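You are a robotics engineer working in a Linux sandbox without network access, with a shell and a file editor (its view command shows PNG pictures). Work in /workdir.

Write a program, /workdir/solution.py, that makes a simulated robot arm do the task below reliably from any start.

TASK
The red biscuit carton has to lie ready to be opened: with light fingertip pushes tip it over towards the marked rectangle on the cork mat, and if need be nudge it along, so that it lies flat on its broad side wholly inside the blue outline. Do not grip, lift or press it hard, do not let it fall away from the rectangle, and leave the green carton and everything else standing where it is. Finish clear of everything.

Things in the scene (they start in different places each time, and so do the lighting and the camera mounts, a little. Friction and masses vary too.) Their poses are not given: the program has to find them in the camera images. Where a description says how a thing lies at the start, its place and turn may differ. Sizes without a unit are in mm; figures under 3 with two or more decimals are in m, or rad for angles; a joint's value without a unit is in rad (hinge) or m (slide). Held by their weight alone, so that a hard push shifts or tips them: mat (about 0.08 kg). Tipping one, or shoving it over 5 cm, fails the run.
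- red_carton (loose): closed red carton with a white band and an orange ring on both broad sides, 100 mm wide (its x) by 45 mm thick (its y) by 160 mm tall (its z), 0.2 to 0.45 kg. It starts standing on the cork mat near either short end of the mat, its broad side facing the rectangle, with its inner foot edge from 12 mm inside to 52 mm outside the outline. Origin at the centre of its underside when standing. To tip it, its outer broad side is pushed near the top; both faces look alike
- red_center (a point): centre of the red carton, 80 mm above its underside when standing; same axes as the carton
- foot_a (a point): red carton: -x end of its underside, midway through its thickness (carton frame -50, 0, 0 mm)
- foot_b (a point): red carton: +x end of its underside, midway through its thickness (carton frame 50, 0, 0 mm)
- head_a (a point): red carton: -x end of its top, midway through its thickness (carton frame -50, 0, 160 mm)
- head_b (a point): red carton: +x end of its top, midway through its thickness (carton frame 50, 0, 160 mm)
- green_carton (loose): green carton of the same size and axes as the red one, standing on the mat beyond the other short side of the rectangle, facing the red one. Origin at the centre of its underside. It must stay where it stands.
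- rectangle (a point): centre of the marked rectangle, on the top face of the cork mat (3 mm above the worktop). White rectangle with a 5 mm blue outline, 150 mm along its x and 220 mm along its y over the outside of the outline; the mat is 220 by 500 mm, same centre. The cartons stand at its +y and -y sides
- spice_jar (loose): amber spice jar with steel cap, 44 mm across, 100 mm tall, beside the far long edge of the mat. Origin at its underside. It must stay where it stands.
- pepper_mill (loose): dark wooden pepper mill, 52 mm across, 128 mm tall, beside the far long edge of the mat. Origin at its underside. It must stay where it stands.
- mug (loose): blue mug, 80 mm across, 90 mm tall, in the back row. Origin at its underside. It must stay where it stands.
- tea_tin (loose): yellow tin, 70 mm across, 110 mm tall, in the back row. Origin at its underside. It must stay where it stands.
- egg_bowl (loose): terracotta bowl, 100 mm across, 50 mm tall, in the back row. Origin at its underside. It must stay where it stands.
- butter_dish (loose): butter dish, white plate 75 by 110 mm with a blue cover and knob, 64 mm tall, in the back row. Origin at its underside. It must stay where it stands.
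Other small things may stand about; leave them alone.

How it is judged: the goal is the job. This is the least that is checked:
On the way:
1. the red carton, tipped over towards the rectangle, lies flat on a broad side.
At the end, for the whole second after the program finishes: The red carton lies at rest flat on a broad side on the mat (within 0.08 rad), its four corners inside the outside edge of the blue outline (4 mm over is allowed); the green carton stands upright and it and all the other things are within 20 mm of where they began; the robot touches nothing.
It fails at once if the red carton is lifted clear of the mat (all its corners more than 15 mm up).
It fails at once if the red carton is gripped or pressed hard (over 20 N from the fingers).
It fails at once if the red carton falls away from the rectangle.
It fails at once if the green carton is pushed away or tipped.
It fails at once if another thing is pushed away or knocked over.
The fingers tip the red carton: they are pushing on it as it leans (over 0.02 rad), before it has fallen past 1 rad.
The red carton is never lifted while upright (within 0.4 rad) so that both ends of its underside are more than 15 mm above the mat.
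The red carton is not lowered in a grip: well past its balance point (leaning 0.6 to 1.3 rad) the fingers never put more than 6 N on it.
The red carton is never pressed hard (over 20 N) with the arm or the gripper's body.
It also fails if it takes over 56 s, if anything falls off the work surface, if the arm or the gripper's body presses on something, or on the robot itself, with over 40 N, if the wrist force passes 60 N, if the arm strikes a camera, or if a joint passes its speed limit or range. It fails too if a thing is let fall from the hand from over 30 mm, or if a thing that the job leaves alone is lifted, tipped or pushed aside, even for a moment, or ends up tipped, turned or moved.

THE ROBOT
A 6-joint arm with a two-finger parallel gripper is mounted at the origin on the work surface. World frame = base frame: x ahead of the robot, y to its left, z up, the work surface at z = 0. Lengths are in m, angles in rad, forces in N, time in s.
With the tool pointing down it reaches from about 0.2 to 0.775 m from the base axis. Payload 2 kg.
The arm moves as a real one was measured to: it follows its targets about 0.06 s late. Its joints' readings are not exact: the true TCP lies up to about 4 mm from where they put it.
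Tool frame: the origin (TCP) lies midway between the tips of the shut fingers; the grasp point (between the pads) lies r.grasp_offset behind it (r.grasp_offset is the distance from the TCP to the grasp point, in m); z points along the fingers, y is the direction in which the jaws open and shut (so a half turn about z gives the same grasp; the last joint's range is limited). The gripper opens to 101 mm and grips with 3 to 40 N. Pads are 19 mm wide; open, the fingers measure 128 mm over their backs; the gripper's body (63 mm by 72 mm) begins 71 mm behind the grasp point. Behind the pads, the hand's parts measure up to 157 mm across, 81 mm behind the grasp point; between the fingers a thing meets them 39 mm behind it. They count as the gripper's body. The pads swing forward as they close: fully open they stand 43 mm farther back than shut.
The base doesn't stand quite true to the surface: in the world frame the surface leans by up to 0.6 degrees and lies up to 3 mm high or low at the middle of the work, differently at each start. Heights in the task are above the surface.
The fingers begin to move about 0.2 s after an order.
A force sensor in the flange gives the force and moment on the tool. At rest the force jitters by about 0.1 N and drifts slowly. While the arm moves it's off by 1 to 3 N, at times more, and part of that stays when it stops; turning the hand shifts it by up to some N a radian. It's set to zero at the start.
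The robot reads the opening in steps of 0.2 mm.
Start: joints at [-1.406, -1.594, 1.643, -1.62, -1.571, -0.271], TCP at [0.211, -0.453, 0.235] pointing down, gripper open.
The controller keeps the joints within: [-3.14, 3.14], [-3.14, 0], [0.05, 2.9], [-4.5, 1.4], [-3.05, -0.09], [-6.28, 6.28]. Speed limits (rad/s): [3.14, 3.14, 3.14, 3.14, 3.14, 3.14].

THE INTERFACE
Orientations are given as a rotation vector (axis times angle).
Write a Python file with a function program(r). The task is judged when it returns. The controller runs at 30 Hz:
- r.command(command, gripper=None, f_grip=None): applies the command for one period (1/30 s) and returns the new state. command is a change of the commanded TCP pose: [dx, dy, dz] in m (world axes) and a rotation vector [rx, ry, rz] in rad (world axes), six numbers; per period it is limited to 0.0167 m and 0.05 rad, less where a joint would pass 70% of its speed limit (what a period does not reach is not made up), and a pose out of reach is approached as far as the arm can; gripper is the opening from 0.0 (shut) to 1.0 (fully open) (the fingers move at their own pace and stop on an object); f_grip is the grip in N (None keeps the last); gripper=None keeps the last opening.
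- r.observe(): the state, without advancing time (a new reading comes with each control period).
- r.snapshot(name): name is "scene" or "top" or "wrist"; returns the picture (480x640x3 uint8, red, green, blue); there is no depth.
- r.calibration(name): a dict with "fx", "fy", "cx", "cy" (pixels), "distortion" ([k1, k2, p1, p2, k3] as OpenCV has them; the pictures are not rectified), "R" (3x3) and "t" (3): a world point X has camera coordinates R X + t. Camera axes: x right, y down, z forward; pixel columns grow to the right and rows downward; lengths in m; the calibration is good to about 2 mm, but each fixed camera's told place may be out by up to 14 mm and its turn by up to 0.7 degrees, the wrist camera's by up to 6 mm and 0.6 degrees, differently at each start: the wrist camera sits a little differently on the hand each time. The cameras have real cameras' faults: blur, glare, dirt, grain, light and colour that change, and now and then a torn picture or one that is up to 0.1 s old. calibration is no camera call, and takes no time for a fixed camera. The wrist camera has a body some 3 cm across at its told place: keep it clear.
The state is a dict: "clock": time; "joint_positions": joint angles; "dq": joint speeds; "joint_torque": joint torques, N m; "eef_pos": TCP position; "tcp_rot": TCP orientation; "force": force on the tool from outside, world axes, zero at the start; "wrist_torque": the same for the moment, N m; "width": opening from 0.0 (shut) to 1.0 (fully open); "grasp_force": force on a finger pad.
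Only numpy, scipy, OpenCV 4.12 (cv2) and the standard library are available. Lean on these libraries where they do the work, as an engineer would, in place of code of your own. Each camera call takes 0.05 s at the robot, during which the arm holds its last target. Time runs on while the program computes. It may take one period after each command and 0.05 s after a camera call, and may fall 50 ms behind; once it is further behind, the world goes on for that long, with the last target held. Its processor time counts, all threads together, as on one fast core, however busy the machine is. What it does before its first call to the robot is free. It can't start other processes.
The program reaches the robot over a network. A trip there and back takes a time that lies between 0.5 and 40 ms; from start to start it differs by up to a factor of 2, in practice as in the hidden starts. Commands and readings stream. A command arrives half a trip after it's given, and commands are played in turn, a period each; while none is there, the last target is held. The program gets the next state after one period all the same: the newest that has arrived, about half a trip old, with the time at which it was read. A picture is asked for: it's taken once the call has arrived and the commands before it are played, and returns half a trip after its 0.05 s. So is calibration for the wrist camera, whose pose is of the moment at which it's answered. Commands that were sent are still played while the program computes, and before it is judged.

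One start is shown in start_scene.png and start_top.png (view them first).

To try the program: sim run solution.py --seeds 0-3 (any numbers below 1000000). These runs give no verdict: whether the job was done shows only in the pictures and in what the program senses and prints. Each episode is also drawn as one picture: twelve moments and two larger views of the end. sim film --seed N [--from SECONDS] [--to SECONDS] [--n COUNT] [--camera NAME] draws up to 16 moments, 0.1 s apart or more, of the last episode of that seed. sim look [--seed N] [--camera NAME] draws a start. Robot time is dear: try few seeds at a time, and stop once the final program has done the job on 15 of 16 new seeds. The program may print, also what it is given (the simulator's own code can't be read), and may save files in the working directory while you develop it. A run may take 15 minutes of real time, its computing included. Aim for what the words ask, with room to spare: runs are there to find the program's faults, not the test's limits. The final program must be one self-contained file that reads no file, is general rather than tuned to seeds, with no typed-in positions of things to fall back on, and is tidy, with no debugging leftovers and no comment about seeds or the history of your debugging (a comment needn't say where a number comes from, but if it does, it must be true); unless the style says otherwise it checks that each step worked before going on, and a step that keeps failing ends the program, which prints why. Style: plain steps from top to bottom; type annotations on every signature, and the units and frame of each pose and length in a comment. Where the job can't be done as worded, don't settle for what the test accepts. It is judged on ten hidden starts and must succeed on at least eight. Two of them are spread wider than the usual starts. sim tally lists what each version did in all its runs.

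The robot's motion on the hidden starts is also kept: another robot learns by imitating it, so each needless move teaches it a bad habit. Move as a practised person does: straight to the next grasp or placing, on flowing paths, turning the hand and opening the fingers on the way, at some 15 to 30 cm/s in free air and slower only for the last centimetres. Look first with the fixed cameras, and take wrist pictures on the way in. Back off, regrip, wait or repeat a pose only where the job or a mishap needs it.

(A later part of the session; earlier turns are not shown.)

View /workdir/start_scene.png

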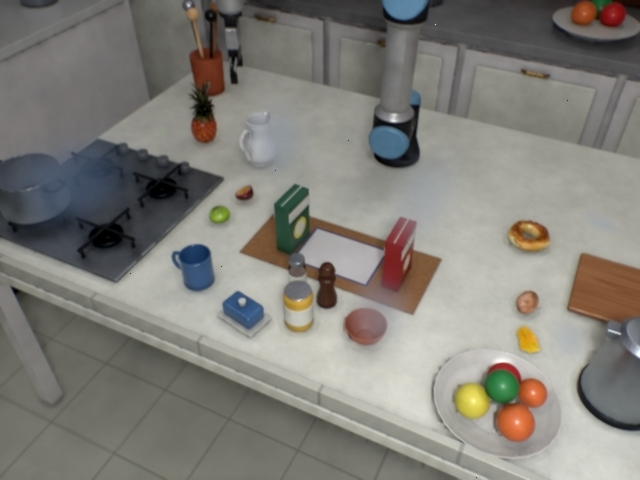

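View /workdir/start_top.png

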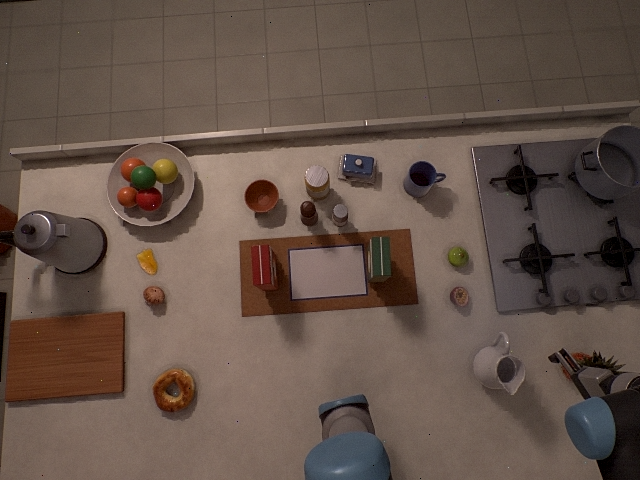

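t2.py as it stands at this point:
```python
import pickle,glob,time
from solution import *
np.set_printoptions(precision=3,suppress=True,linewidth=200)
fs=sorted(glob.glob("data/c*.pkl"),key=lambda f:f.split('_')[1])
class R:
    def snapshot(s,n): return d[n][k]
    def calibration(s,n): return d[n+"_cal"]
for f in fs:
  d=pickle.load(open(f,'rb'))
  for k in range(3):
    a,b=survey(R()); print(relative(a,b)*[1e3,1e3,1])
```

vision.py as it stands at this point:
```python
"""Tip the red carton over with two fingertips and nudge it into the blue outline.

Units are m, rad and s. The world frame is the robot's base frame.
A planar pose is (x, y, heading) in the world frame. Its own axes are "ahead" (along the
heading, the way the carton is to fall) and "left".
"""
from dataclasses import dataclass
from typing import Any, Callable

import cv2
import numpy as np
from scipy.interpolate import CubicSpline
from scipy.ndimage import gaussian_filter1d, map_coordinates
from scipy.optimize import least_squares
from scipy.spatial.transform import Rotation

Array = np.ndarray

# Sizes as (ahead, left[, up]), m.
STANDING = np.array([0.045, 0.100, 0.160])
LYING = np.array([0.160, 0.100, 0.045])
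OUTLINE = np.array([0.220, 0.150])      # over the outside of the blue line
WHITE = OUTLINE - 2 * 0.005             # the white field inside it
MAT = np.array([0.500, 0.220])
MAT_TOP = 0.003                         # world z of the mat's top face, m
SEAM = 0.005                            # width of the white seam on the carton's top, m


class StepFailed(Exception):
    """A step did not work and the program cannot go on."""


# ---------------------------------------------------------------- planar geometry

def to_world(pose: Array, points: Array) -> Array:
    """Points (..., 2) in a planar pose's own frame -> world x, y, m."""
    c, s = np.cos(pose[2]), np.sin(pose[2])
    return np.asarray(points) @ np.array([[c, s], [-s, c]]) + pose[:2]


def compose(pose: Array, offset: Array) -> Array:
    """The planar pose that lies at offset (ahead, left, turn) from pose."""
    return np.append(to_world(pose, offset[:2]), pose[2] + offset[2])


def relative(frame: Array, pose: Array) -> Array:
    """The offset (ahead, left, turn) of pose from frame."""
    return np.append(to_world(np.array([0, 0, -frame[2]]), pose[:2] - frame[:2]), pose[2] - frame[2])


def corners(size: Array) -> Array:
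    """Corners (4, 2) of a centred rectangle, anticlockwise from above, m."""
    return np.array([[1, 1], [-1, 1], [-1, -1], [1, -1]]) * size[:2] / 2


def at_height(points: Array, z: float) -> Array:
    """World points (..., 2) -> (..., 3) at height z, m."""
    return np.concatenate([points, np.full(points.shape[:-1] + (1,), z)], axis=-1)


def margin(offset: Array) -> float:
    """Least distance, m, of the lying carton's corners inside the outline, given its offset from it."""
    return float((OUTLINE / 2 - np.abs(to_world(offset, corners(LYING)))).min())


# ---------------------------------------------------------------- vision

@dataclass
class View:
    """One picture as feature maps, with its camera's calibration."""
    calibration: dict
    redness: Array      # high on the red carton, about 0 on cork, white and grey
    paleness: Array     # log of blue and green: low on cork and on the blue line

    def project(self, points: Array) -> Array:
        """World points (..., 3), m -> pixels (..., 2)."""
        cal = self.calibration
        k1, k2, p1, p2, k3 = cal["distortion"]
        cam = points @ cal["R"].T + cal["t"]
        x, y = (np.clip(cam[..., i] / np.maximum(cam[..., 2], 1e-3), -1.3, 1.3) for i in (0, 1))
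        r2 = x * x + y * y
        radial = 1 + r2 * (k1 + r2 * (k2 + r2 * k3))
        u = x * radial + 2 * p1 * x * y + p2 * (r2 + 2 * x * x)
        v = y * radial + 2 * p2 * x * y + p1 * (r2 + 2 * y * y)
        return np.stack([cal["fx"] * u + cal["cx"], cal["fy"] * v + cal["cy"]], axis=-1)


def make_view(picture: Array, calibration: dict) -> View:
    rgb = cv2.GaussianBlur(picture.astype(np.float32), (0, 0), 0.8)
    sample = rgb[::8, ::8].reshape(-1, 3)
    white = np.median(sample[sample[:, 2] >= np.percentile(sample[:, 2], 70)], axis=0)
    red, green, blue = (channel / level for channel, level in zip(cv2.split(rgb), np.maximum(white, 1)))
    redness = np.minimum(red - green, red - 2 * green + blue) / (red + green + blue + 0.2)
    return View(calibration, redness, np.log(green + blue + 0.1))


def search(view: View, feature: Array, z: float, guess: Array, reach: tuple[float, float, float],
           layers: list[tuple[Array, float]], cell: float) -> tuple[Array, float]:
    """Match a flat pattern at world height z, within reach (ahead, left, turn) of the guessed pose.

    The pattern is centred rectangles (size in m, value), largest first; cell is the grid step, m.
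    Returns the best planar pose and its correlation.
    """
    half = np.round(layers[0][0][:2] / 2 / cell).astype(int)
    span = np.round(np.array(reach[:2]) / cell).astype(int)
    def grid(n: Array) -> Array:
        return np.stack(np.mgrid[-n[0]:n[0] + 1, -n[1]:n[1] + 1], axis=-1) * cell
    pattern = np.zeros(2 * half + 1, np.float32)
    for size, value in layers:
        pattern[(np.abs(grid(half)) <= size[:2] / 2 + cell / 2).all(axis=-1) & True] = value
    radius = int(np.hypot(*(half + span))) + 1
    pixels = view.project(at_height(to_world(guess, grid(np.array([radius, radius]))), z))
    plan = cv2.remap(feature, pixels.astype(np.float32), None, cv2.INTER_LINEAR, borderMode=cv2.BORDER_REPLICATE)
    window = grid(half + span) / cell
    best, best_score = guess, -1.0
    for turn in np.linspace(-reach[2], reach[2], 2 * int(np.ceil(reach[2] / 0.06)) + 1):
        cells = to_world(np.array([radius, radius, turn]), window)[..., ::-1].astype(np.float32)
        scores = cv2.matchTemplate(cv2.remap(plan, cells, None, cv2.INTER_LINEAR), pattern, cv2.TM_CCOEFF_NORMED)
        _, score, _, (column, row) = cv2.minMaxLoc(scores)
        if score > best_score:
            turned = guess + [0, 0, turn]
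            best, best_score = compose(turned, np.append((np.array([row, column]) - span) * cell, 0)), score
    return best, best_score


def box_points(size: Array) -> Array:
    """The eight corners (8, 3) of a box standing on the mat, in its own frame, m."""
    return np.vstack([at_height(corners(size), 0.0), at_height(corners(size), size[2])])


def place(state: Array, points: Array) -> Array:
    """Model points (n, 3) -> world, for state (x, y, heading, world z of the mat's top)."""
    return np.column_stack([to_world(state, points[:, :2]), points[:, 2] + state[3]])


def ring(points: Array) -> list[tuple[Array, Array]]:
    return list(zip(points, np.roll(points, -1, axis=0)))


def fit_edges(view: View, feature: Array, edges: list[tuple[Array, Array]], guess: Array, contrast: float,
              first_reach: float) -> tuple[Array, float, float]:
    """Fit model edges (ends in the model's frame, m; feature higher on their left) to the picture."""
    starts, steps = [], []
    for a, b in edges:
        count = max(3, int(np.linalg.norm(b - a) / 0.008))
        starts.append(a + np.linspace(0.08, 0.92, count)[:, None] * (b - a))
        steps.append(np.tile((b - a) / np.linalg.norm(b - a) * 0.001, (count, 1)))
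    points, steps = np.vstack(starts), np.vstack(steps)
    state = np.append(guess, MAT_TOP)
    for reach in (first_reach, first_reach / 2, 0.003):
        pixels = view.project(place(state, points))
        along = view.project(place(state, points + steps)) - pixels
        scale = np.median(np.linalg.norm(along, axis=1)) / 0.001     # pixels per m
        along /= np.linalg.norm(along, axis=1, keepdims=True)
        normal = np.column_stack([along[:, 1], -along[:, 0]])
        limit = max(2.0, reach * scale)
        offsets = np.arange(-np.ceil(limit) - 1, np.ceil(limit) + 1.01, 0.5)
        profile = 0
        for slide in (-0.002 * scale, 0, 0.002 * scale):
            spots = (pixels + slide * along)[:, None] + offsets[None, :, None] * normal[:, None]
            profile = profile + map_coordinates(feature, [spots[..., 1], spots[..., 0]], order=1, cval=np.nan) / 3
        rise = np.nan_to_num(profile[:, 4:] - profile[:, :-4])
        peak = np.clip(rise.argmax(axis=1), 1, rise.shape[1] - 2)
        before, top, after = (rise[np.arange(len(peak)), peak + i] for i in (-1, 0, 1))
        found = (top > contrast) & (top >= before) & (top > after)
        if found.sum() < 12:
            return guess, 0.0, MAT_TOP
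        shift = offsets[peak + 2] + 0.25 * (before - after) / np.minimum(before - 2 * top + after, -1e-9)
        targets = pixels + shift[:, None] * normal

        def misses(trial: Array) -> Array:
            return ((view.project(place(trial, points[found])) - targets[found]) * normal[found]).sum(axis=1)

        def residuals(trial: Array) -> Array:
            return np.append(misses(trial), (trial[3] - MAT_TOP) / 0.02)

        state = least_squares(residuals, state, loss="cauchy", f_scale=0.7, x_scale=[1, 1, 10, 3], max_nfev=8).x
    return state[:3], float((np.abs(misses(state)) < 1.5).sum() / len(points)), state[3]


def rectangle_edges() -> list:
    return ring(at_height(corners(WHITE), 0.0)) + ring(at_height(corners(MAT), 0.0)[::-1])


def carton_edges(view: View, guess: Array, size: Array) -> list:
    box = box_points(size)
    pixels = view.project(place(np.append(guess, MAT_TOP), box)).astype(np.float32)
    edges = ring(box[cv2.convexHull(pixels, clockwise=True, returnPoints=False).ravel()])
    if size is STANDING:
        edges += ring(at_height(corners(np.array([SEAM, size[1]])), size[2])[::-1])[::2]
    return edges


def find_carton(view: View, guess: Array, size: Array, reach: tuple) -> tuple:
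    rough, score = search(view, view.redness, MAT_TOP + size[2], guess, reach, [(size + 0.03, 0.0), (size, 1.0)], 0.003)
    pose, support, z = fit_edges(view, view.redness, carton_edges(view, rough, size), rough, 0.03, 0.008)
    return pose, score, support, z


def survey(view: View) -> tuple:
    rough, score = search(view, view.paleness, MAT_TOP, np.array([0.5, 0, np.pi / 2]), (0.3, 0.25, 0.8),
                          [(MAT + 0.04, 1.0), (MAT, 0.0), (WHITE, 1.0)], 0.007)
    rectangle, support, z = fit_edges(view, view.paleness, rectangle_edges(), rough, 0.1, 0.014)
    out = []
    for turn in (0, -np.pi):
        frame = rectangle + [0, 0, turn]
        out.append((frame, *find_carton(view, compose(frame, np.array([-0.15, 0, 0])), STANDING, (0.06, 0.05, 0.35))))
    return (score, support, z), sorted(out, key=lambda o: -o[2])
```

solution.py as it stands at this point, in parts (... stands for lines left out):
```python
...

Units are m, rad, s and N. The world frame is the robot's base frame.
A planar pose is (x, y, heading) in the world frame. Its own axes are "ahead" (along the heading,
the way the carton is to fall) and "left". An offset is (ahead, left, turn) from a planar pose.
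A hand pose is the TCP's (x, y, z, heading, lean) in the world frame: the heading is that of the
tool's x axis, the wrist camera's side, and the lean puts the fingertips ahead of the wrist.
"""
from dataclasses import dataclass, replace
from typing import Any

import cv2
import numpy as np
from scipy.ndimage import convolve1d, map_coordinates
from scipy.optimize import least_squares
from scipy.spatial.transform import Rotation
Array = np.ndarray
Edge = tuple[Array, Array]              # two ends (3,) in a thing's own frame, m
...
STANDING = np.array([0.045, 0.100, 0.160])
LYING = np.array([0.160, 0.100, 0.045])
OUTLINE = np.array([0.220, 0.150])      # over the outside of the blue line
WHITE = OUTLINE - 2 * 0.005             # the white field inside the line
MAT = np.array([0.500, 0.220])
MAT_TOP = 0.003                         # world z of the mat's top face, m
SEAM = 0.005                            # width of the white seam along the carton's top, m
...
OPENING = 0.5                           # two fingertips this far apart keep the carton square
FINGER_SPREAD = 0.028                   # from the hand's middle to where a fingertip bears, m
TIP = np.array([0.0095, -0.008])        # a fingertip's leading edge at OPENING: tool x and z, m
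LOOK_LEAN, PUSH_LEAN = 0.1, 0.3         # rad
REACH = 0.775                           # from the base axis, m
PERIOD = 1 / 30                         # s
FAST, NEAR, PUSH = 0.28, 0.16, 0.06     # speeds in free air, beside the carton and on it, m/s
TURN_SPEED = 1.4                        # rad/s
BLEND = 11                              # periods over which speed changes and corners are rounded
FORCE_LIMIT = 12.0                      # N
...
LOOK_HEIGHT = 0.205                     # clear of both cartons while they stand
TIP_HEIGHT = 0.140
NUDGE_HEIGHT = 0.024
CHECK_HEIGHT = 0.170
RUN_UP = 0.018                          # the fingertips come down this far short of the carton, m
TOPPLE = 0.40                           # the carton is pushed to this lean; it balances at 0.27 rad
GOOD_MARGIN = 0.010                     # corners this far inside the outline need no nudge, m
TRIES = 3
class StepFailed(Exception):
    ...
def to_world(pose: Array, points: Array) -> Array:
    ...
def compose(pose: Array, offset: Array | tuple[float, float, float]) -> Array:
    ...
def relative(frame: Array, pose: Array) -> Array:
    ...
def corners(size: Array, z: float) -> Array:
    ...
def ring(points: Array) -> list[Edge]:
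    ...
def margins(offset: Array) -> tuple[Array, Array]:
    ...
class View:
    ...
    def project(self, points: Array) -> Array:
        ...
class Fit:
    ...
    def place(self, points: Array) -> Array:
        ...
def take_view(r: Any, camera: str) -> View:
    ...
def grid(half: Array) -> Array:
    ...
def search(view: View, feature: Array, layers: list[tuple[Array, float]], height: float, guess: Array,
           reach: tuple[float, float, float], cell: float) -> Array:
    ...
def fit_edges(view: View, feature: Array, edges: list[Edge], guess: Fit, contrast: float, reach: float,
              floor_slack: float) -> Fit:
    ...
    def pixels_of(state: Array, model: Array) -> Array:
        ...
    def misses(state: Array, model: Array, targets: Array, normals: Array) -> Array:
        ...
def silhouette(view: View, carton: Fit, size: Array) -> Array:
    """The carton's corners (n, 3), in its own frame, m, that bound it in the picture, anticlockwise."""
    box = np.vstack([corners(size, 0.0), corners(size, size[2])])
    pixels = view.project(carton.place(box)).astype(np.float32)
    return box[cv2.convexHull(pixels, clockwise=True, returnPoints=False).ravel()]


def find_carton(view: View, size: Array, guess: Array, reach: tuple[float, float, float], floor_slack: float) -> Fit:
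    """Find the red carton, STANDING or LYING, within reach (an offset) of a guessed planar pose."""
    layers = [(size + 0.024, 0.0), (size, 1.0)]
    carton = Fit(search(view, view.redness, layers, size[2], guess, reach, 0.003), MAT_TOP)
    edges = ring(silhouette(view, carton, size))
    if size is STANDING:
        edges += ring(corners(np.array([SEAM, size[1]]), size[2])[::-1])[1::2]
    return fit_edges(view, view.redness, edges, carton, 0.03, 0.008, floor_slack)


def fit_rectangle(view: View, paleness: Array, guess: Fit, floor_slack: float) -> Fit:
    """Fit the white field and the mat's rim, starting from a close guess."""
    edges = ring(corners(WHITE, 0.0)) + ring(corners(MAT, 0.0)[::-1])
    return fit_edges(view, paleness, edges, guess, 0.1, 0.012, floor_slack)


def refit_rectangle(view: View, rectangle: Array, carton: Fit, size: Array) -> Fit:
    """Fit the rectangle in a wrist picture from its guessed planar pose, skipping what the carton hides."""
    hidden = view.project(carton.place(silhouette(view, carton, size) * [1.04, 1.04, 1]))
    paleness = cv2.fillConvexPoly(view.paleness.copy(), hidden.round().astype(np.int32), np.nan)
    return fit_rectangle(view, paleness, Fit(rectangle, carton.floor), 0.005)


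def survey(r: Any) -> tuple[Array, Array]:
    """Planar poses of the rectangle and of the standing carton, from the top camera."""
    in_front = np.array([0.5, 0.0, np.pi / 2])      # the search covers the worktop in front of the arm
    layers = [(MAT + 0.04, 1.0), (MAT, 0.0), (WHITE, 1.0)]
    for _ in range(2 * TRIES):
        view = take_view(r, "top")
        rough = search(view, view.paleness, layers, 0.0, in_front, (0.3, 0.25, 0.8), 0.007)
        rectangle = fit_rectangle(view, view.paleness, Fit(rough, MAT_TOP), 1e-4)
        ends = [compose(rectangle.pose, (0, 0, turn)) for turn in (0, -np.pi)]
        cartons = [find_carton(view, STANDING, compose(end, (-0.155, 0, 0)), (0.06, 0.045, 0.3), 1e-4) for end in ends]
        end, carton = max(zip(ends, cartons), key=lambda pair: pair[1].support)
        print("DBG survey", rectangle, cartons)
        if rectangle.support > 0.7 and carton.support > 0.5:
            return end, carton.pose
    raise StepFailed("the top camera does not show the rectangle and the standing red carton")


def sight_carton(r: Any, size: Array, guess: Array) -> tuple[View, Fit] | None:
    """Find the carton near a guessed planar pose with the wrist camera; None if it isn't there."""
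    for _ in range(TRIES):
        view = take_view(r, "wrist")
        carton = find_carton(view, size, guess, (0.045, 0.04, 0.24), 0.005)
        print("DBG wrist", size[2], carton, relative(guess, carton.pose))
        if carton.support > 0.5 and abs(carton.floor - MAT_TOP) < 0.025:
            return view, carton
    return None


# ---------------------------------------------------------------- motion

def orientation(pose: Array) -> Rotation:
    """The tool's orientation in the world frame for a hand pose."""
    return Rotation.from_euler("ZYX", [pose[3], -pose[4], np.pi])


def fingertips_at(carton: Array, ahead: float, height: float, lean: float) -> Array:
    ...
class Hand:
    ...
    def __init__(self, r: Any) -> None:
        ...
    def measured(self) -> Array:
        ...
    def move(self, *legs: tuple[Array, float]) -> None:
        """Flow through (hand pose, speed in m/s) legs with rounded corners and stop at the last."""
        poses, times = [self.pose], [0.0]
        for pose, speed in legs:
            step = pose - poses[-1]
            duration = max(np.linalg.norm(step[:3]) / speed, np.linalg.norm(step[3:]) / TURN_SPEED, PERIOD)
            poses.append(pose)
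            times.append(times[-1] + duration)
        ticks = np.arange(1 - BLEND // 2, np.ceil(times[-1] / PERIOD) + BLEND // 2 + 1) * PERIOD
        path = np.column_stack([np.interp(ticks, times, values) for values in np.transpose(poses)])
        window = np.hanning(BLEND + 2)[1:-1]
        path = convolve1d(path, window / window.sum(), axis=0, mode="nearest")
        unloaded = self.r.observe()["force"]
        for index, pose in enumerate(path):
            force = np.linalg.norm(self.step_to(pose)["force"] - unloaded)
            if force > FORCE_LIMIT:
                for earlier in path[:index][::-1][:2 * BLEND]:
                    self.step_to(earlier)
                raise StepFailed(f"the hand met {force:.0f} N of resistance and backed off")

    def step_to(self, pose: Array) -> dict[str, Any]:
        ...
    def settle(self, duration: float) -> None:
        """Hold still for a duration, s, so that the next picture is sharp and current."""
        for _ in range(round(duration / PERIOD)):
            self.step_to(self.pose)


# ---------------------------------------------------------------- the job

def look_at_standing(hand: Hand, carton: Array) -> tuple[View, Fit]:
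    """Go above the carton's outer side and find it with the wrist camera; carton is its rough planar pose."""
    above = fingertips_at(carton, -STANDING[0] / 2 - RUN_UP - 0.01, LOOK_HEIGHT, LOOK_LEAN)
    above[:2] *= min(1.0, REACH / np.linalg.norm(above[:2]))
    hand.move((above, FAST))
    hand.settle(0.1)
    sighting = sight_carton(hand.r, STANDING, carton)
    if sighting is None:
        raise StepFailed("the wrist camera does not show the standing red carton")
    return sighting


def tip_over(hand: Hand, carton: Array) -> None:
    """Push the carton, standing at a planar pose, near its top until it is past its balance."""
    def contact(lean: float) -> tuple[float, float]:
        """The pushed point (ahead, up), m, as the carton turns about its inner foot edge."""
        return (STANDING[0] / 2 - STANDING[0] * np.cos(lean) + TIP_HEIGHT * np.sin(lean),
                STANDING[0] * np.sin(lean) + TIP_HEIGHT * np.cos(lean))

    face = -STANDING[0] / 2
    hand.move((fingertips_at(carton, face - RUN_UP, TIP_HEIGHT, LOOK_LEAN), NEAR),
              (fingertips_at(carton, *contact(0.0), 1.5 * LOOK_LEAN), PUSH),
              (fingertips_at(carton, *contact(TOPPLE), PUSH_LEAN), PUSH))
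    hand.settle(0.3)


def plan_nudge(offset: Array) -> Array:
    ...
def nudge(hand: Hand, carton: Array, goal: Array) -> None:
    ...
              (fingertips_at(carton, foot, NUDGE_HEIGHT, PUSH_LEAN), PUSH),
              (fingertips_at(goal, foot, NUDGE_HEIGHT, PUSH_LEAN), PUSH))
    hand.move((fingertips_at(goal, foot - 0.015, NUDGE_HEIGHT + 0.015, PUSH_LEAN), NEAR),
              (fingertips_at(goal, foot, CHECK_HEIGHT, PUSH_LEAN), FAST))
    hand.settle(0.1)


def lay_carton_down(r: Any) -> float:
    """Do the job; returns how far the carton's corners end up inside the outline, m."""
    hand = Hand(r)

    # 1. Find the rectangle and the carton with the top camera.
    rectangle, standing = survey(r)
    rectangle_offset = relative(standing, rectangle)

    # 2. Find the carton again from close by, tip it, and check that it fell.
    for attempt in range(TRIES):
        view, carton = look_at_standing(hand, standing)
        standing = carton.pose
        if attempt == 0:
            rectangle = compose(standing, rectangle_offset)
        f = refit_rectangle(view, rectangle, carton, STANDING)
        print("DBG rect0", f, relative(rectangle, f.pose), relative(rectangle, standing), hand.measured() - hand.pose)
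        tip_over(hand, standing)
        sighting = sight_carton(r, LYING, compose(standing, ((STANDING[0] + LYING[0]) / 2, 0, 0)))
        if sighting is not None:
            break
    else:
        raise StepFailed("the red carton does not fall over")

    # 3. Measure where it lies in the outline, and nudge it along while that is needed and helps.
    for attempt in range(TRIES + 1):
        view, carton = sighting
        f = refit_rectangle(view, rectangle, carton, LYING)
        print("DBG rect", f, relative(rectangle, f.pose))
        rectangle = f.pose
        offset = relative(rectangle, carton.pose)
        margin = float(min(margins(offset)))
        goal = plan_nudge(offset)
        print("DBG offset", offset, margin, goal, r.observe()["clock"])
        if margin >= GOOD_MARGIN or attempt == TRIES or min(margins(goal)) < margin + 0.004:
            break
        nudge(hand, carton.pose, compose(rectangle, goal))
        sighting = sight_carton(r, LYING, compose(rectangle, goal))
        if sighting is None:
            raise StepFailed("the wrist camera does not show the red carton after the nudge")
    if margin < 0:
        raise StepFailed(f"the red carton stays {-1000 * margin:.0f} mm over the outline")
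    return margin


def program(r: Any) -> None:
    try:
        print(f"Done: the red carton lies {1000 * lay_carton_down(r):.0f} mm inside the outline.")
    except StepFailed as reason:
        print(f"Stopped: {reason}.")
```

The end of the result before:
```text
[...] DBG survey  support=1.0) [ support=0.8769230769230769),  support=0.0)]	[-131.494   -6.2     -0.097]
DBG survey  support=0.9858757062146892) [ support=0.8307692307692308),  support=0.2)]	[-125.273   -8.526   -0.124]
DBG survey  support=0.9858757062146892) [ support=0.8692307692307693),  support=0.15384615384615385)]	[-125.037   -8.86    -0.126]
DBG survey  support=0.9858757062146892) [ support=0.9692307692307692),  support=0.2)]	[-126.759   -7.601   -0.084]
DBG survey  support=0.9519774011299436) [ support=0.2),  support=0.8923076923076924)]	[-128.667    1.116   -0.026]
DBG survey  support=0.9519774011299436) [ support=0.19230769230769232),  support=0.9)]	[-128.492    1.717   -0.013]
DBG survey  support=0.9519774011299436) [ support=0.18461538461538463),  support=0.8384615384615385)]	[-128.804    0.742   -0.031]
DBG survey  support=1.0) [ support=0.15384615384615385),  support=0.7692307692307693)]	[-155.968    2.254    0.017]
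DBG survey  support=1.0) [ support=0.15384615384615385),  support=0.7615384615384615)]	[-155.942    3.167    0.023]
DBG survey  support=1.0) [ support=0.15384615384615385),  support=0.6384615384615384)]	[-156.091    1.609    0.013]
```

```bash
cd /workdir; cat solution.py wrap.txt > dev.py; sim run dev.py --seeds 0-1; ls pics
```

```text
seed 0: ran (3.46 s, 0.05 s of it while the program computed)
  peaks (forces smoothed over 0.04 s; joint_speed as a share of its limit): {'wrist_N': 4.25, 'joint_speed': 0.33}
  printed:
    DBG survey Fit(pose=array([ 0.5291, -0.0697,  1.2699]), floor=np.float64(0.0030282478566506115), support=0.9717514124293786) [Fit(pose=array([ 0.494 , -0.1933,  1.3019]), floor=np.float64(0.0030006878454697256), support=0.8538461538461538), Fit(pose=array([ 0.5954,  0.043 , -1.9917]), floor=0.003, support=0.0)]
    Stopped: the hand met 12 N of resistance and backed off.
    runs/1799217323.98.pkl
seed 1: ran (3.77 s, 0.05 s of it while the program computed)
  peaks (forces smoothed over 0.04 s; joint_speed as a share of its limit): {'wrist_N': 4.74, 'joint_speed': 0.32}
  printed:
    DBG survey Fit(pose=array([0.5027, 0.025 , 1.8396]), floor=np.float64(0.0029707747598042558), support=1.0) [Fit(pose=array([ 0.5536, -0.1493,  1.8186]), floor=np.float64(0.002998922173435834), support=0.9230769230769231), Fit(pose=array([ 0.4755,  0.1199, -1.2937]), floor=np.float64(0.003000289068044223), support=0.2846153846153846)]
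    Stopped: the hand met 13 N of resistance and backed off.
    runs/1799217324.44.pkl
seed 0 drawn, picture: /workdir/pics/film_18_0.png
seed 1 drawn, picture: /workdir/pics/film_18_1.png
2 run
film_18_0.png
film_18_1.png
```

```bash
cd /workdir; python3 - <<'E'
import pickle,glob,numpy as np
np.set_printoptions(precision=2,suppress=True)
L=pickle.load(open(sorted(glob.glob("runs/*"))[0],'rb'))
for s,c in L["states"][::4]: print(round(s["clock"],2),s["force"],s["eef_pos"],s["width"])
s=open("solution.py").read()
s=s.replace('''        unloaded = self.r.observe()["force"]
        for index, pose in enumerate(path):
            force = np.linalg.norm(self.step_to(pose)["force"] - unloaded)
''','''        forces = deque([self.r.observe()["force"]], maxlen=BLEND)    # the sensor's zero wanders as the hand turns
        for index, pose in enumerate(path):
            forces.append(self.step_to(pose)["force"])
            force = np.linalg.norm(forces[-1] - forces[0])
''').replace("from dataclasses","from collections import deque\nfrom dataclasses")
open("solution.py","w").write(s)
E
cat solution.py wrap.txt > dev.py; sim run dev.py --seeds 0-1
```

```text
0.14 [0.22 0.13 0.02] [ 0.21 -0.45  0.23] 1.0
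0.28 [-0.58 -0.99 -0.18] [ 0.21 -0.45  0.23] 1.0
0.41 [-3.   -0.79  0.68] [ 0.22 -0.45  0.23] 0.9520833333333333
0.54 [-3.56  0.14 -2.21] [ 0.24 -0.43  0.23] 0.8208333333333334
0.68 [-6.55  0.33  0.46] [ 0.26 -0.41  0.23] 0.6375
0.81 [-7.75 -1.42 -0.56] [ 0.28 -0.4   0.23] 0.5
0.94 [-8.4  -3.31 -1.39] [ 0.3  -0.38  0.22] 0.5
1.07 [-9.13 -1.54 -0.05] [ 0.32 -0.37  0.22] 0.5
1.21 [-8.67 -2.91 -0.99] [ 0.34 -0.35  0.22] 0.5
1.34 [-5.46 -2.   -1.75] [ 0.36 -0.34  0.21] 0.5
1.48 [-9.39 -3.74 -0.06] [ 0.34 -0.35  0.22] 0.5
1.61 [-8.4  -0.77  0.69] [ 0.32 -0.37  0.22] 0.5
1.74 [-6.8  -0.98 -0.04] [ 0.3  -0.38  0.22] 0.5
1.88 [-5.3  -0.78 -0.11] [ 0.28 -0.4   0.23] 0.5
2.01 [-3.31 -0.62 -0.03] [ 0.26 -0.41  0.23] 0.5
seed 0: ran (9.27 s)
  peaks (forces smoothed over 0.04 s; joint_speed as a share of its limit): {'wrist_N': 1.48, 'joint_speed': 0.33}
  printed:
    DBG survey Fit(pose=array([ 0.5291, -0.0697,  1.2699]), floor=np.float64(0.0030282478566506115), support=0.9717514124293786) [Fit(pose=array([ 0.494 , -0.1933,  1.3019]), floor=np.float64(0.0030006878454697256), support=0.8538461538461538), Fit(pose=array([ 0.5954,  0.043 , -1.9917]), floor=0.003, support=0.0)]
    DBG wrist 0.16 Fit(pose=array([ 0.4855, -0.1971,  1.3156]), floor=np.float64(0.002171450098496152), support=1.0) [-0.0059  0.0071  0.0137]
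    DBG rect0 Fit(pose=array([ 0.5186, -0.0733,  1.2881]), floor=np.float64(0.005111543018744217), support=0.9161676646706587) [-0.0004  0.0003  0.0046] [-0.1285 -0.0031  0.0321] [0.     0.     0.     0.     0.0001]
    DBG wrist 0.045 Fit(pose=array([ 0.5114, -0.0958,  1.3073]), floor=np.float64(0.002428980324944338), support=0.8809523809523809) [ 0.0021  0.0006 -0.0083]
    DBG rect Fit(pose=array([ 0.5198, -0.0735,  1.2883]), floor=np.float64(0.004573146397043987), support=0.752895752895753) [-0.0002 -0.0009  0.0048]
    DBG offset [-0.0237  0.0019  0.0191] 0.005315161810848731 [0. 0. 0.] 4.8
    DBG wrist 0.045 Fit(pose=array([ 0.5181, -0.0765,  1.2933]), floor=np.float64(0.0015073582076869018), support=0.8690476190476191) [-0.0033  0.0007  0.005 ]
    DBG rect Fit(pose=array([ 0.5194, -0.074 ,  1.2888]), floor=np.float64(0.004957120083163769), support=0.7773972602739726) [-0.0006  0.0002  0.0005]
    DBG offset [-0.0027  0.0005  0.0045] 0.024104102617943917 [0.002 0.    0.   ] 7.825
    Done: the red carton lies 24 mm inside the outline.
    runs/1799217348.84.pkl
seed 1: ran (10.54 s, 0.05 s of it while the program computed)
  peaks (forces smoothed over 0.04 s; joint_speed as a share of its limit): {'wrist_N': 1.56, 'joint_speed': 0.33}
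  printed:
    DBG survey Fit(pose=array([0.5027, 0.025 , 1.8396]), floor=np.float64(0.0029707747598042558), support=1.0) [Fit(pose=array([ 0.5536, -0.1493,  1.8186]), floor=np.float64(0.002998922173435834), support=0.9230769230769231), Fit(pose=array([ 0.4755,  0.1199, -1.2937]), floor=np.float64(0.003000289068044223), support=0.2846153846153846)]
    DBG wrist 0.16 Fit(pose=array([ 0.563 , -0.1741,  1.8348]), floor=np.float64(-0.012115888733024877), support=0.46153846153846156) [-0.0264 -0.003   0.0162]
    DBG wrist 0.16 Fit(pose=array([ 0.5629, -0.1739,  1.8417]), floor=np.float64(-0.011632586787625377), support=0.5076923076923077) [-0.0262 -0.003   0.0231]
    DBG rect0 Fit(pose=array([0.5076, 0.0013, 1.8477]), floor=np.float64(0.0025119548576943776), support=1.0) [ 0.0022 -0.0002 -0.0149] [-0.1816 -0.0028 -0.0209] [-0.  0. -0.  0.  0.]
    DBG wrist 0.045 Fit(pose=array([ 0.5317, -0.0721,  1.8472]), floor=np.float64(-0.00011640222204086462), support=0.8571428571428571) [0.004  0.0029 0.0055]
    DBG rect Fit(pose=array([0.5085, 0.0015, 1.8469]), floor=np.float64(0.002231267873884497), support=0.8899521531100478) [ 0.0021 -0.0011 -0.0158]
    DBG offset [-0.0771 -0.0023  0.0003] -0.0470714655898076 [0. 0. 0.] 5.25
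    DBG wrist 0.045 Fit(pose=array([ 0.5091, -0.0009,  1.8505]), floor=np.float64(-0.0007629179540398275), support=0.8809523809523809) [-0.0024  0.      0.0036]
    DBG rect Fit(pose=array([0.5089, 0.0018, 1.8469]), floor=np.float64(0.002639265056225862), support=0.773972602739726) [ 0.0002 -0.0005 -0.    ]
    DBG offset [-0.0026  0.0005  0.0036] 0.024210445622718832 [0. 0. 0.] 9.125
    Done: the red carton lies 24 mm inside the outline.
    runs/1799217350.67.pkl
seed 0 drawn, picture: /workdir/pics/film_20_0.png
seed 1 drawn, picture: /workdir/pics/film_20_1.png
2 run
```

```bash
cd /workdir; cat > ov.py <<'E'
import pickle,glob,sys
from solution import *
rows=[]
for f in sorted(glob.glob("runs/*"))[-int(sys.argv[1]):]:
    L=pickle.load(open(f,'rb')); w=[p[1] for p in L["pics"] if p[0]=="wrist"]
    rows.append(np.hstack([w[0],w[-2],w[-1]]))
cv2.imwrite("f.png",np.vstack(rows)[...,::-1])
E
python3 ov.py 2
```

View /workdir/f.png

View /workdir/pics/film_20_1.png

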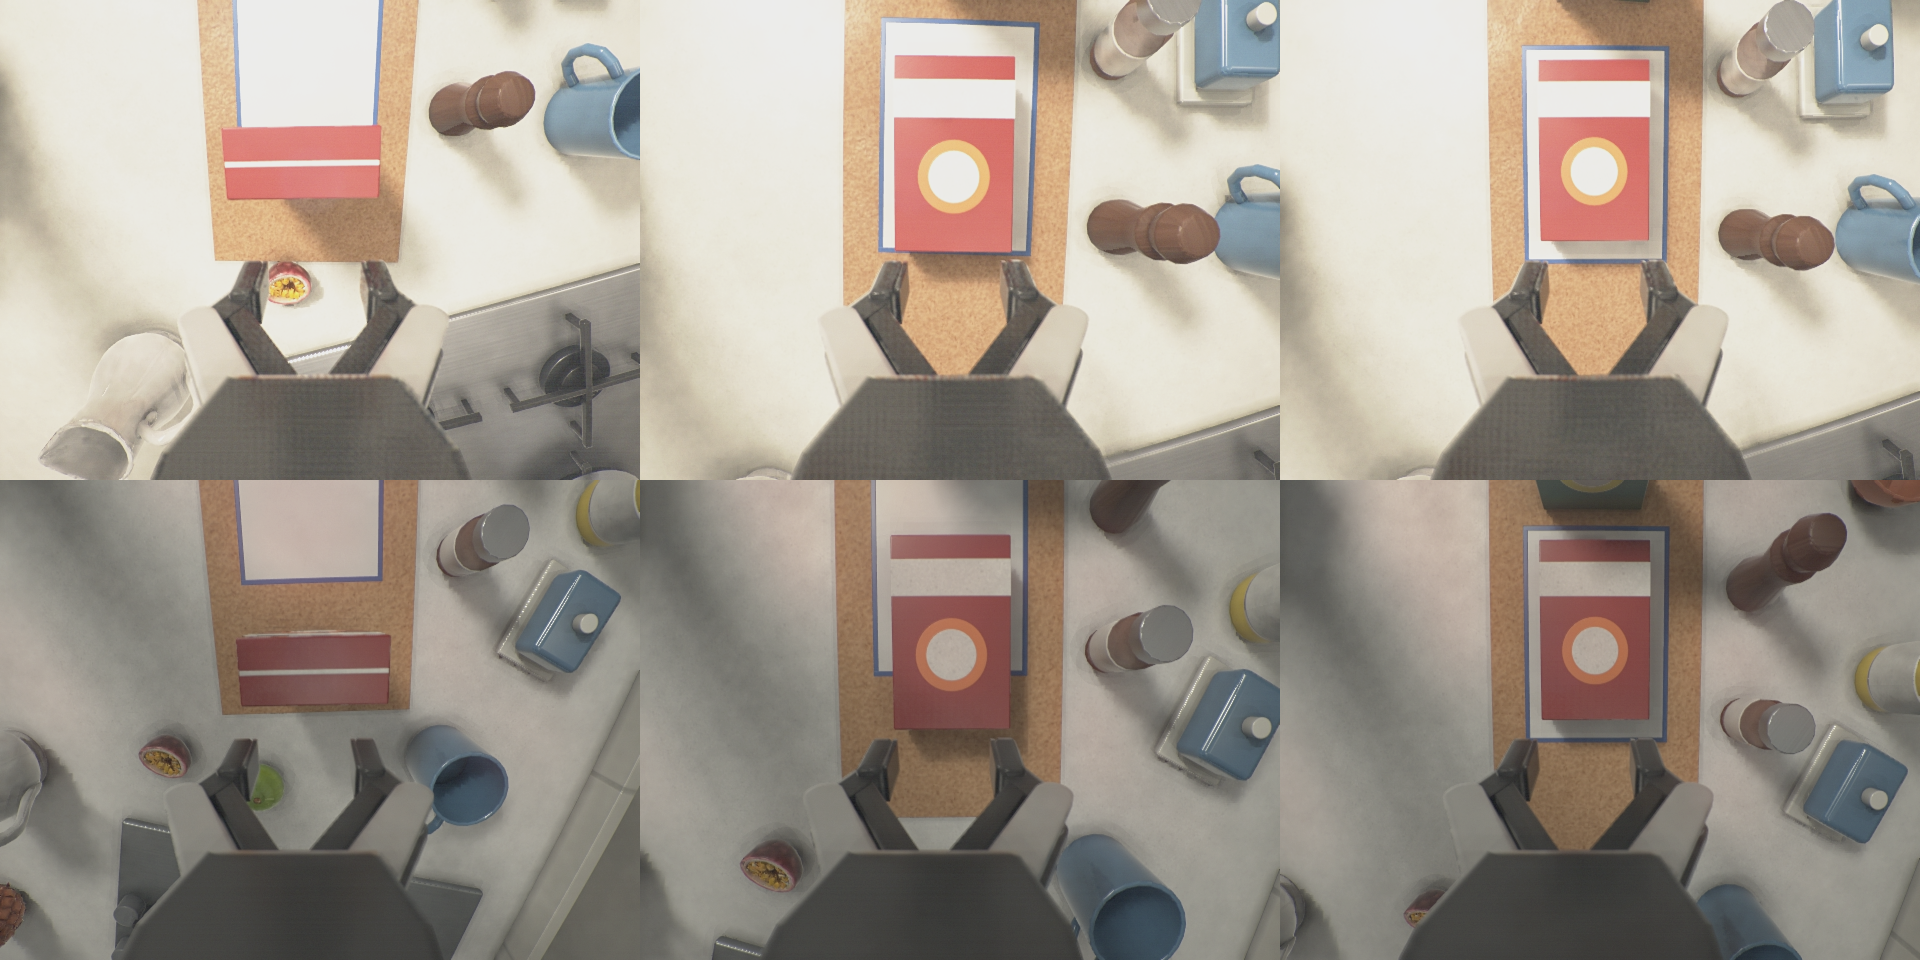

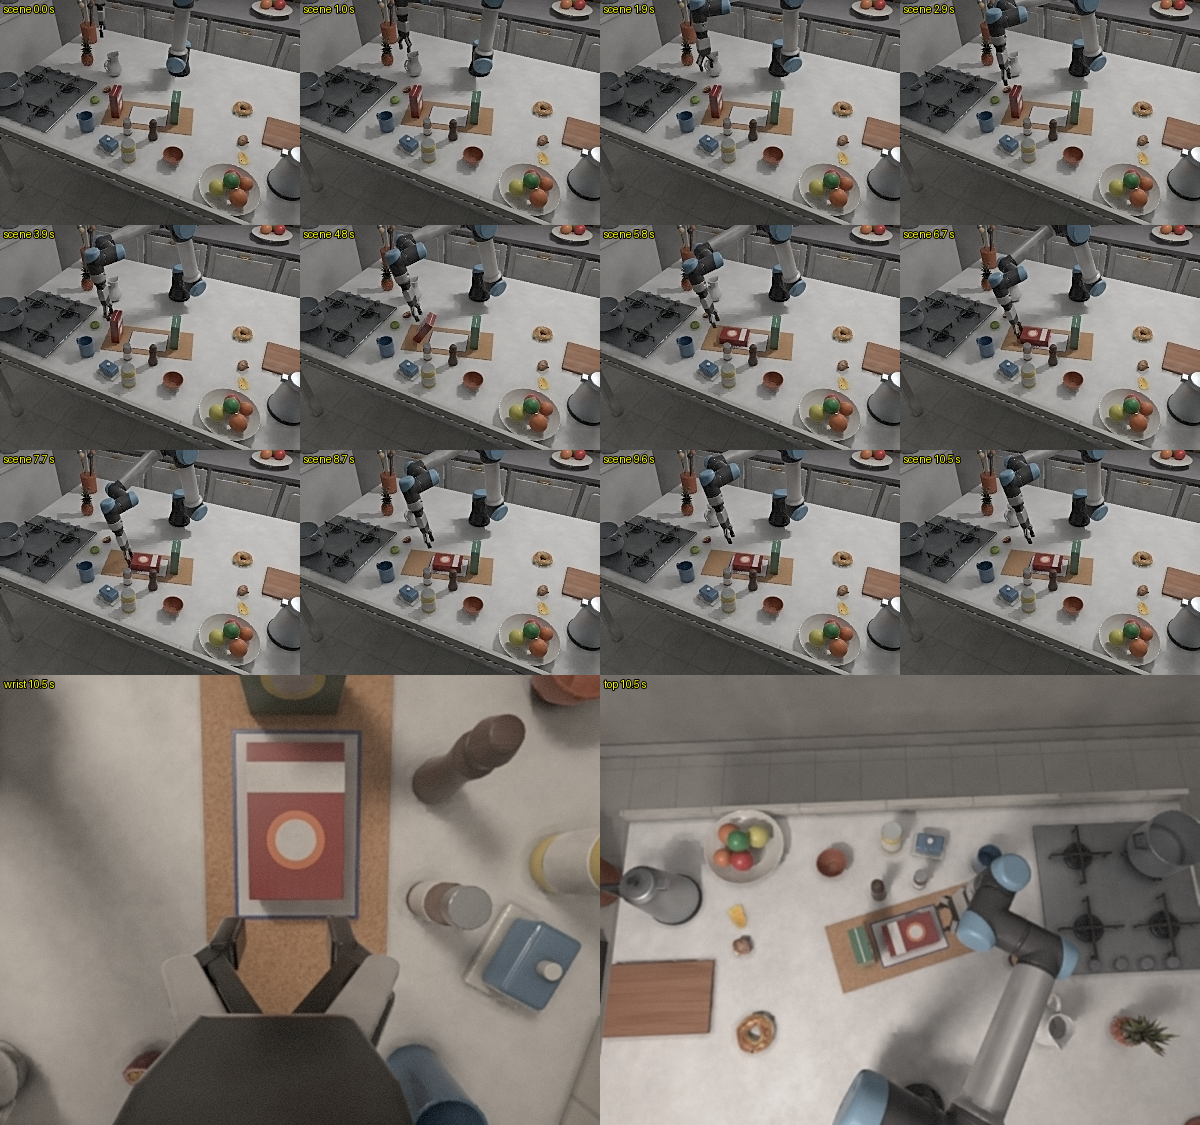

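```bash
cd /workdir; python3 - <<'E'
s=open("solution.py").read()
def rep(a,b):
    global s
    assert s.count(a)==1,a
    s=s.replace(a,b)
def between(a,b,new):
    global s
    i,j=s.index(a),s.index(b)
    s=s[:i]+new+s[j:]
between("def find_carton","def fit_rectangle",'''def find_carton(view: View, size: Array, guess: Array, reach: tuple[float, float, float], floor_slack: float) -> Fit:
    """Find the red carton, STANDING or LYING, within reach (an offset) of a guessed planar pose."""
    layers = [(size + 0.024, 0.0), (size, 1.0)]
    carton = Fit(search(view, view.redness, layers, size[2], guess, reach, 0.003), MAT_TOP)
    top = view.project(carton.place(np.insert(grid(np.array([4, 4])) * size[:2] / 9, 2, size[2], axis=-1)))
    redness = np.percentile(map_coordinates(view.redness, [top[..., 1], top[..., 0]], order=1), 70)
    if redness < 0.04:
        return carton
    edges = ring(silhouette(view, carton, size))
    if size is STANDING:        # its printed sides are seen too slantwise to trust: use its top and the seam
        edges = [edge for edge in edges if min(edge[0][2], edge[1][2]) > 0]
        edges += ring(corners(np.array([SEAM, size[1]]), size[2])[::-1])[1::2]
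    return fit_edges(view, view.redness, edges, carton, 0.12 * redness, 0.008, floor_slack)


''')
between("def refit_rectangle","def survey","")
rep("def fit_rectangle(view: View, paleness: Array, guess: Fit, floor_slack: float) -> Fit:","def fit_rectangle(view: View, guess: Fit, floor_slack: float) -> Fit:")
rep("fit_edges(view, paleness,","fit_edges(view, view.paleness,")
rep("fit_rectangle(view, view.paleness, Fit(rough","fit_rectangle(view, Fit(rough")
between("def sight_carton","# ---------------------------------------------------------------- motion",'''def sight(r: Any, size: Array, rectangle: Array, carton: Array) -> tuple[Array, Array] | None:
    """Correct the planar poses of rectangle and carton with the wrist camera; None if they aren't seen.

    The standing carton has not moved since the rectangle was placed, so its correction, which is
    the top camera's error, serves as the first guess for the rectangle's.
    """
    for _ in range(TRIES):
        view = take_view(r, "wrist")
        box = find_carton(view, size, carton, (0.045, 0.04, 0.24), 0.005)
        hidden = view.project(box.place(silhouette(view, box, size) * [1.04, 1.04, 1]))
        cv2.fillConvexPoly(view.paleness, hidden.round().astype(np.int32), np.nan)
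        shift = (box.pose - carton) * [1, 1, 0] if size is STANDING else 0.0
        field = fit_rectangle(view, Fit(rectangle + shift, box.floor), 0.005)
        print("DBG wrist", size[2], relative(carton, box.pose), relative(rectangle + shift, field.pose), "%.3f %.3f sup %.2f %.2f" % (box.floor, field.floor, box.support, field.support))
        if box.support > 0.55 and field.support > 0.4 and abs(box.floor - field.floor) < 0.015:
            return field.pose, box.pose
    return None


''')
between("def look_at_standing","def tip_over",'''def go_above(hand: Hand, carton: Array) -> None:
    """Bring the hand above the outer side of the carton, which stands at about a planar pose."""
    above = fingertips_at(carton, -STANDING[0] / 2 - RUN_UP - 0.01, LOOK_HEIGHT, LOOK_LEAN)
    above[:2] *= min(1.0, REACH / np.linalg.norm(above[:2]))
    hand.move((above, FAST))
    hand.settle(0.1)


''')
between("def lay_carton_down","def program",'''def lay_carton_down(r: Any) -> float:
    """Do the job; returns how far the carton's corners end up inside the outline, m."""
    hand = Hand(r)

    # 1. Find the rectangle and the carton (planar poses) with the top camera.
    rectangle, carton = survey(r)

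    # 2. Find them again from close by, tip the carton, and check that it fell.
    for _ in range(TRIES):
        go_above(hand, carton)
        seen = sight(r, STANDING, rectangle, carton)
        if seen is None:
            raise StepFailed("the wrist camera does not show the red carton standing by the rectangle")
        rectangle, carton = seen
        tip_over(hand, carton)
        seen = sight(r, LYING, rectangle, compose(carton, ((STANDING[0] + LYING[0]) / 2, 0, 0)))
        if seen is not None:
            break
    else:
        raise StepFailed("the red carton does not fall over")

    # 3. Nudge it along, and look again, for as long as that is needed and helps.
    for _ in range(TRIES):
        rectangle, carton = seen
        offset = relative(rectangle, carton)
        goal = plan_nudge(offset)
        print("DBG offset", offset, min(margins(offset)), goal, r.observe()["clock"])
        if min(margins(offset)) >= min(GOOD_MARGIN, min(margins(goal)) - 0.003):
            break
        nudge(hand, carton, compose(rectangle, goal))
        seen = sight(r, LYING, rectangle, compose(rectangle, goal))
        if seen is None:
            raise StepFailed("the wrist camera does not show the red carton after the nudge")

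    # 4. Check that it lies wholly inside; the hand is already clear above it.
    margin = float(min(margins(relative(*seen))))
    if margin < 0:
        raise StepFailed(f"the red carton stays {-1000 * margin:.0f} mm over the outline")
    return margin


''')
rep('''        poses, times = [self.pose], [0.0]
''','''        if np.linalg.norm((self.measured() - self.pose)[:3]) > 0.004:    # the last target was out of reach
            self.pose = self.measured()
        poses, times = [self.pose], [0.0]
''')
rep('''print("DBG survey", rectangle, cartons)''','''print("DBG survey", end, relative(end, carton.pose), "%.2f %.2f %.2f" % (rectangle.support, cartons[0].support, cartons[1].support))''')
open("solution.py","w").write(s)
E
sed -i 's/; print(relative.*//' t2.py; python3 t2.py
cat > t3.py <<'E'
import pickle,glob,sys
from solution import *
np.set_printoptions(precision=4,suppress=True,linewidth=200)
class R:
    def __init__(s,p): s.p=p
    def snapshot(s,n): return s.p[1]
    def calibration(s,n): return s.p[2]
import solution; solution.TRIES=1
for f in sorted(glob.glob("runs/*"))[-2:]:
    P=pickle.load(open(f,'rb'))["pics"]; print(f)
    a,c=survey(R(P[0])); a,c=sight(R(P[1]),STANDING,a,c)
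    l=compose(c,(.1025,0,0)); print(sight(R(P[-2]),LYING,a,l))
    print("wrong:",sight(R(P[1]),LYING,a,l),sight(R(P[-2]),STANDING,a,c))
E
python3 t3.py
```

```text
DBG survey [ 0.529 -0.07   1.27 ] [-0.129 -0.002  0.033] 0.97 1.00 0.00
DBG survey [ 0.529 -0.07   1.27 ] [-0.129 -0.002  0.033] 0.97 1.00 0.00
DBG survey [ 0.529 -0.07   1.27 ] [-0.129 -0.002  0.033] 0.97 1.00 0.00
DBG survey [ 0.543 -0.064  1.621] [-0.176 -0.003 -0.017] 1.00 1.00 0.00
DBG survey [ 0.543 -0.064  1.621] [-0.176 -0.003 -0.019] 1.00 1.00 0.00
DBG survey [ 0.543 -0.064  1.621] [-0.176 -0.003 -0.019] 1.00 1.00 0.00
DBG survey [ 0.606 -0.087  1.322] [-0.146  0.006 -0.029] 0.99 1.00 0.00
DBG survey [ 0.606 -0.087  1.322] [-0.146  0.006 -0.031] 0.99 1.00 0.00
DBG survey [ 0.606 -0.087  1.322] [-0.145  0.006 -0.031] 0.99 1.00 0.00
DBG survey [ 0.598 -0.025  1.31 ] [-0.149 -0.009 -0.029] 1.00 1.00 0.00
DBG survey [ 0.598 -0.025  1.31 ] [-0.149 -0.009 -0.03 ] 1.00 1.00 0.00
DBG survey [ 0.598 -0.025  1.31 ] [-0.149 -0.009 -0.03 ] 1.00 1.00 0.00
DBG survey [0.503 0.025 1.84 ] [-0.182 -0.001 -0.005] 1.00 1.00 0.69
DBG survey [0.503 0.025 1.84 ] [-0.182 -0.001 -0.007] 1.00 1.00 0.67
DBG survey [0.503 0.025 1.84 ] [-0.182 -0.001 -0.006] 1.00 1.00 0.67
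DBG survey [ 0.443  0.001 -1.71 ] [-0.143 -0.01  -0.05 ] 0.95 0.00 1.00
DBG survey [ 0.443  0.001 -1.71 ] [-0.143 -0.01  -0.05 ] 0.95 0.00 1.00
DBG survey [ 0.443  0.001 -1.71 ] [-0.143 -0.01  -0.05 ] 0.95 0.00 1.00
DBG survey [ 0.578  0.052 -1.639] [-0.162  0.011 -0.017] 1.00 0.00 1.00
DBG survey [ 0.578  0.052 -1.639] [-0.162  0.011 -0.023] 1.00 0.00 1.00
DBG survey [ 0.578  0.052 -1.639] [-0.162  0.011 -0.02 ] 1.00 0.00 1.00
DBG survey [0.53  0.112 1.411] [-0.156 -0.003  0.059] 1.00 1.00 0.00
DBG survey [0.53  0.112 1.411] [-0.156 -0.003  0.06 ] 1.00 1.00 0.00
DBG survey [0.53  0.112 1.411] [-0.156 -0.003  0.059] 1.00 1.00 0.00
DBG survey [ 0.599 -0.032 -1.403] [-0.147  0.008 -0.019] 1.00 0.00 1.00
DBG survey [ 0.599 -0.032 -1.403] [-0.147  0.008 -0.02 ] 1.00 0.00 1.00
DBG survey [ 0.599 -0.032 -1.403] [-0.147  0.007 -0.019] 1.00 0.00 1.00
DBG survey [ 0.593 -0.126 -1.41 ] [-0.179  0.004  0.066] 1.00 0.00 1.00
DBG survey [ 0.593 -0.126 -1.41 ] [-0.178  0.004  0.066] 1.00 0.00 1.00
DBG survey [ 0.593 -0.126 -1.409] [-0.178  0.004  0.062] 1.00 0.00 1.00
DBG survey [ 0.534 -0.069  1.354] [-0.127 -0.001  0.041] 0.95 1.00 0.00
DBG survey [ 0.534 -0.069  1.354] [-0.127 -0.001  0.035] 0.95 1.00 0.00
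DBG survey [ 0.534 -0.069  1.354] [-0.127 -0.001  0.036] 0.95 1.00 0.00
DBG survey [ 0.445  0.097 -1.848] [-0.179 -0.006 -0.045] 1.00 0.00 1.00
DBG survey [ 0.445  0.097 -1.849] [-0.179 -0.006 -0.039] 1.00 0.00 1.00
DBG survey [ 0.445  0.097 -1.848] [-0.179 -0.006 -0.045] 1.00 0.00 1.00
DBG survey [0.531 0.096 1.371] [-0.131 -0.005 -0.037] 1.00 1.00 0.47
DBG survey [0.531 0.096 1.371] [-0.131 -0.005 -0.04 ] 1.00 1.00 0.44
DBG survey [0.531 0.096 1.371] [-0.131 -0.005 -0.04 ] 1.00 1.00 0.45
DBG survey [0.584 0.071 1.425] [-0.126 -0.007 -0.042] 0.99 1.00 0.00
DBG survey [0.584 0.071 1.425] [-0.126 -0.007 -0.043] 0.99 1.00 0.00
DBG survey [0.584 0.071 1.425] [-0.126 -0.007 -0.042] 0.99 1.00 0.00
DBG survey [ 0.597 -0.047 -1.844] [-0.129  0.002 -0.036] 0.95 0.00 1.00
DBG survey [ 0.597 -0.047 -1.844] [-0.129  0.002 -0.035] 0.95 0.00 1.00
DBG survey [ 0.597 -0.047 -1.844] [-0.129  0.002 -0.034] 0.95 0.00 1.00
DBG survey [ 0.552  0.112 -1.346] [-0.156  0.002  0.011] 1.00 0.00 1.00
DBG survey [ 0.552  0.112 -1.346] [-0.157  0.002  0.009] 1.00 0.00 1.00
DBG survey [ 0.552  0.112 -1.346] [-0.156  0.001  0.009] 1.00 0.00 1.00
runs/1799217348.84.pkl
DBG survey [ 0.5291 -0.0697  1.2699] [-0.1294 -0.002   0.033 ] 0.97 1.00 0.00
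DBG wrist 0.16 [-0.0051  0.0061  0.0127] [-0.0013  0.003   0.0183] 0.002 0.005 sup 1.00 0.92
DBG wrist 0.045 [ 0.0021  0.0006 -0.0083] [ 0.0002 -0.0011  0.0002] 0.002 0.005 sup 0.88 0.75
(array([ 0.5198, -0.0735,  1.2883]), array([ 0.5114, -0.0958,  1.3073]))
DBG wrist 0.045 [-0.0513 -0.0303 -0.18  ] [-0.0002  0.0002  0.001 ] 0.003 0.005 sup 0.00 0.88
DBG wrist 0.16 [ 0.045 -0.006  0.   ] [-0.0022  0.0036  0.0016] 0.003 0.005 sup 0.00 0.71
wrong: None None
runs/1799217350.67.pkl
DBG survey [0.5027 0.025  1.8396] [-0.1822 -0.0014 -0.0054] 1.00 1.00 0.69
DBG wrist 0.16 [-0.0234 -0.0014  0.0016] [-0.0008  0.0028  0.0081] 0.000 0.003 sup 1.00 1.00
DBG wrist 0.045 [0.0017 0.0009 0.0116] [-0.0001 -0.0009 -0.0007] -0.000 0.002 sup 0.88 0.89
(array([0.5085, 0.0015, 1.8469]), array([ 0.5316, -0.0721,  1.8474]))
DBG wrist 0.045 [-0.036  0.03   0.   ] [ 0.     -0.     -0.0001] 0.003 0.003 sup 0.00 1.00
DBG wrist 0.16 [0.0437 0.0107 0.24  ] [-0.0017 -0.0112 -0.0017] 0.003 0.002 sup 0.00 0.70
wrong: None None
```

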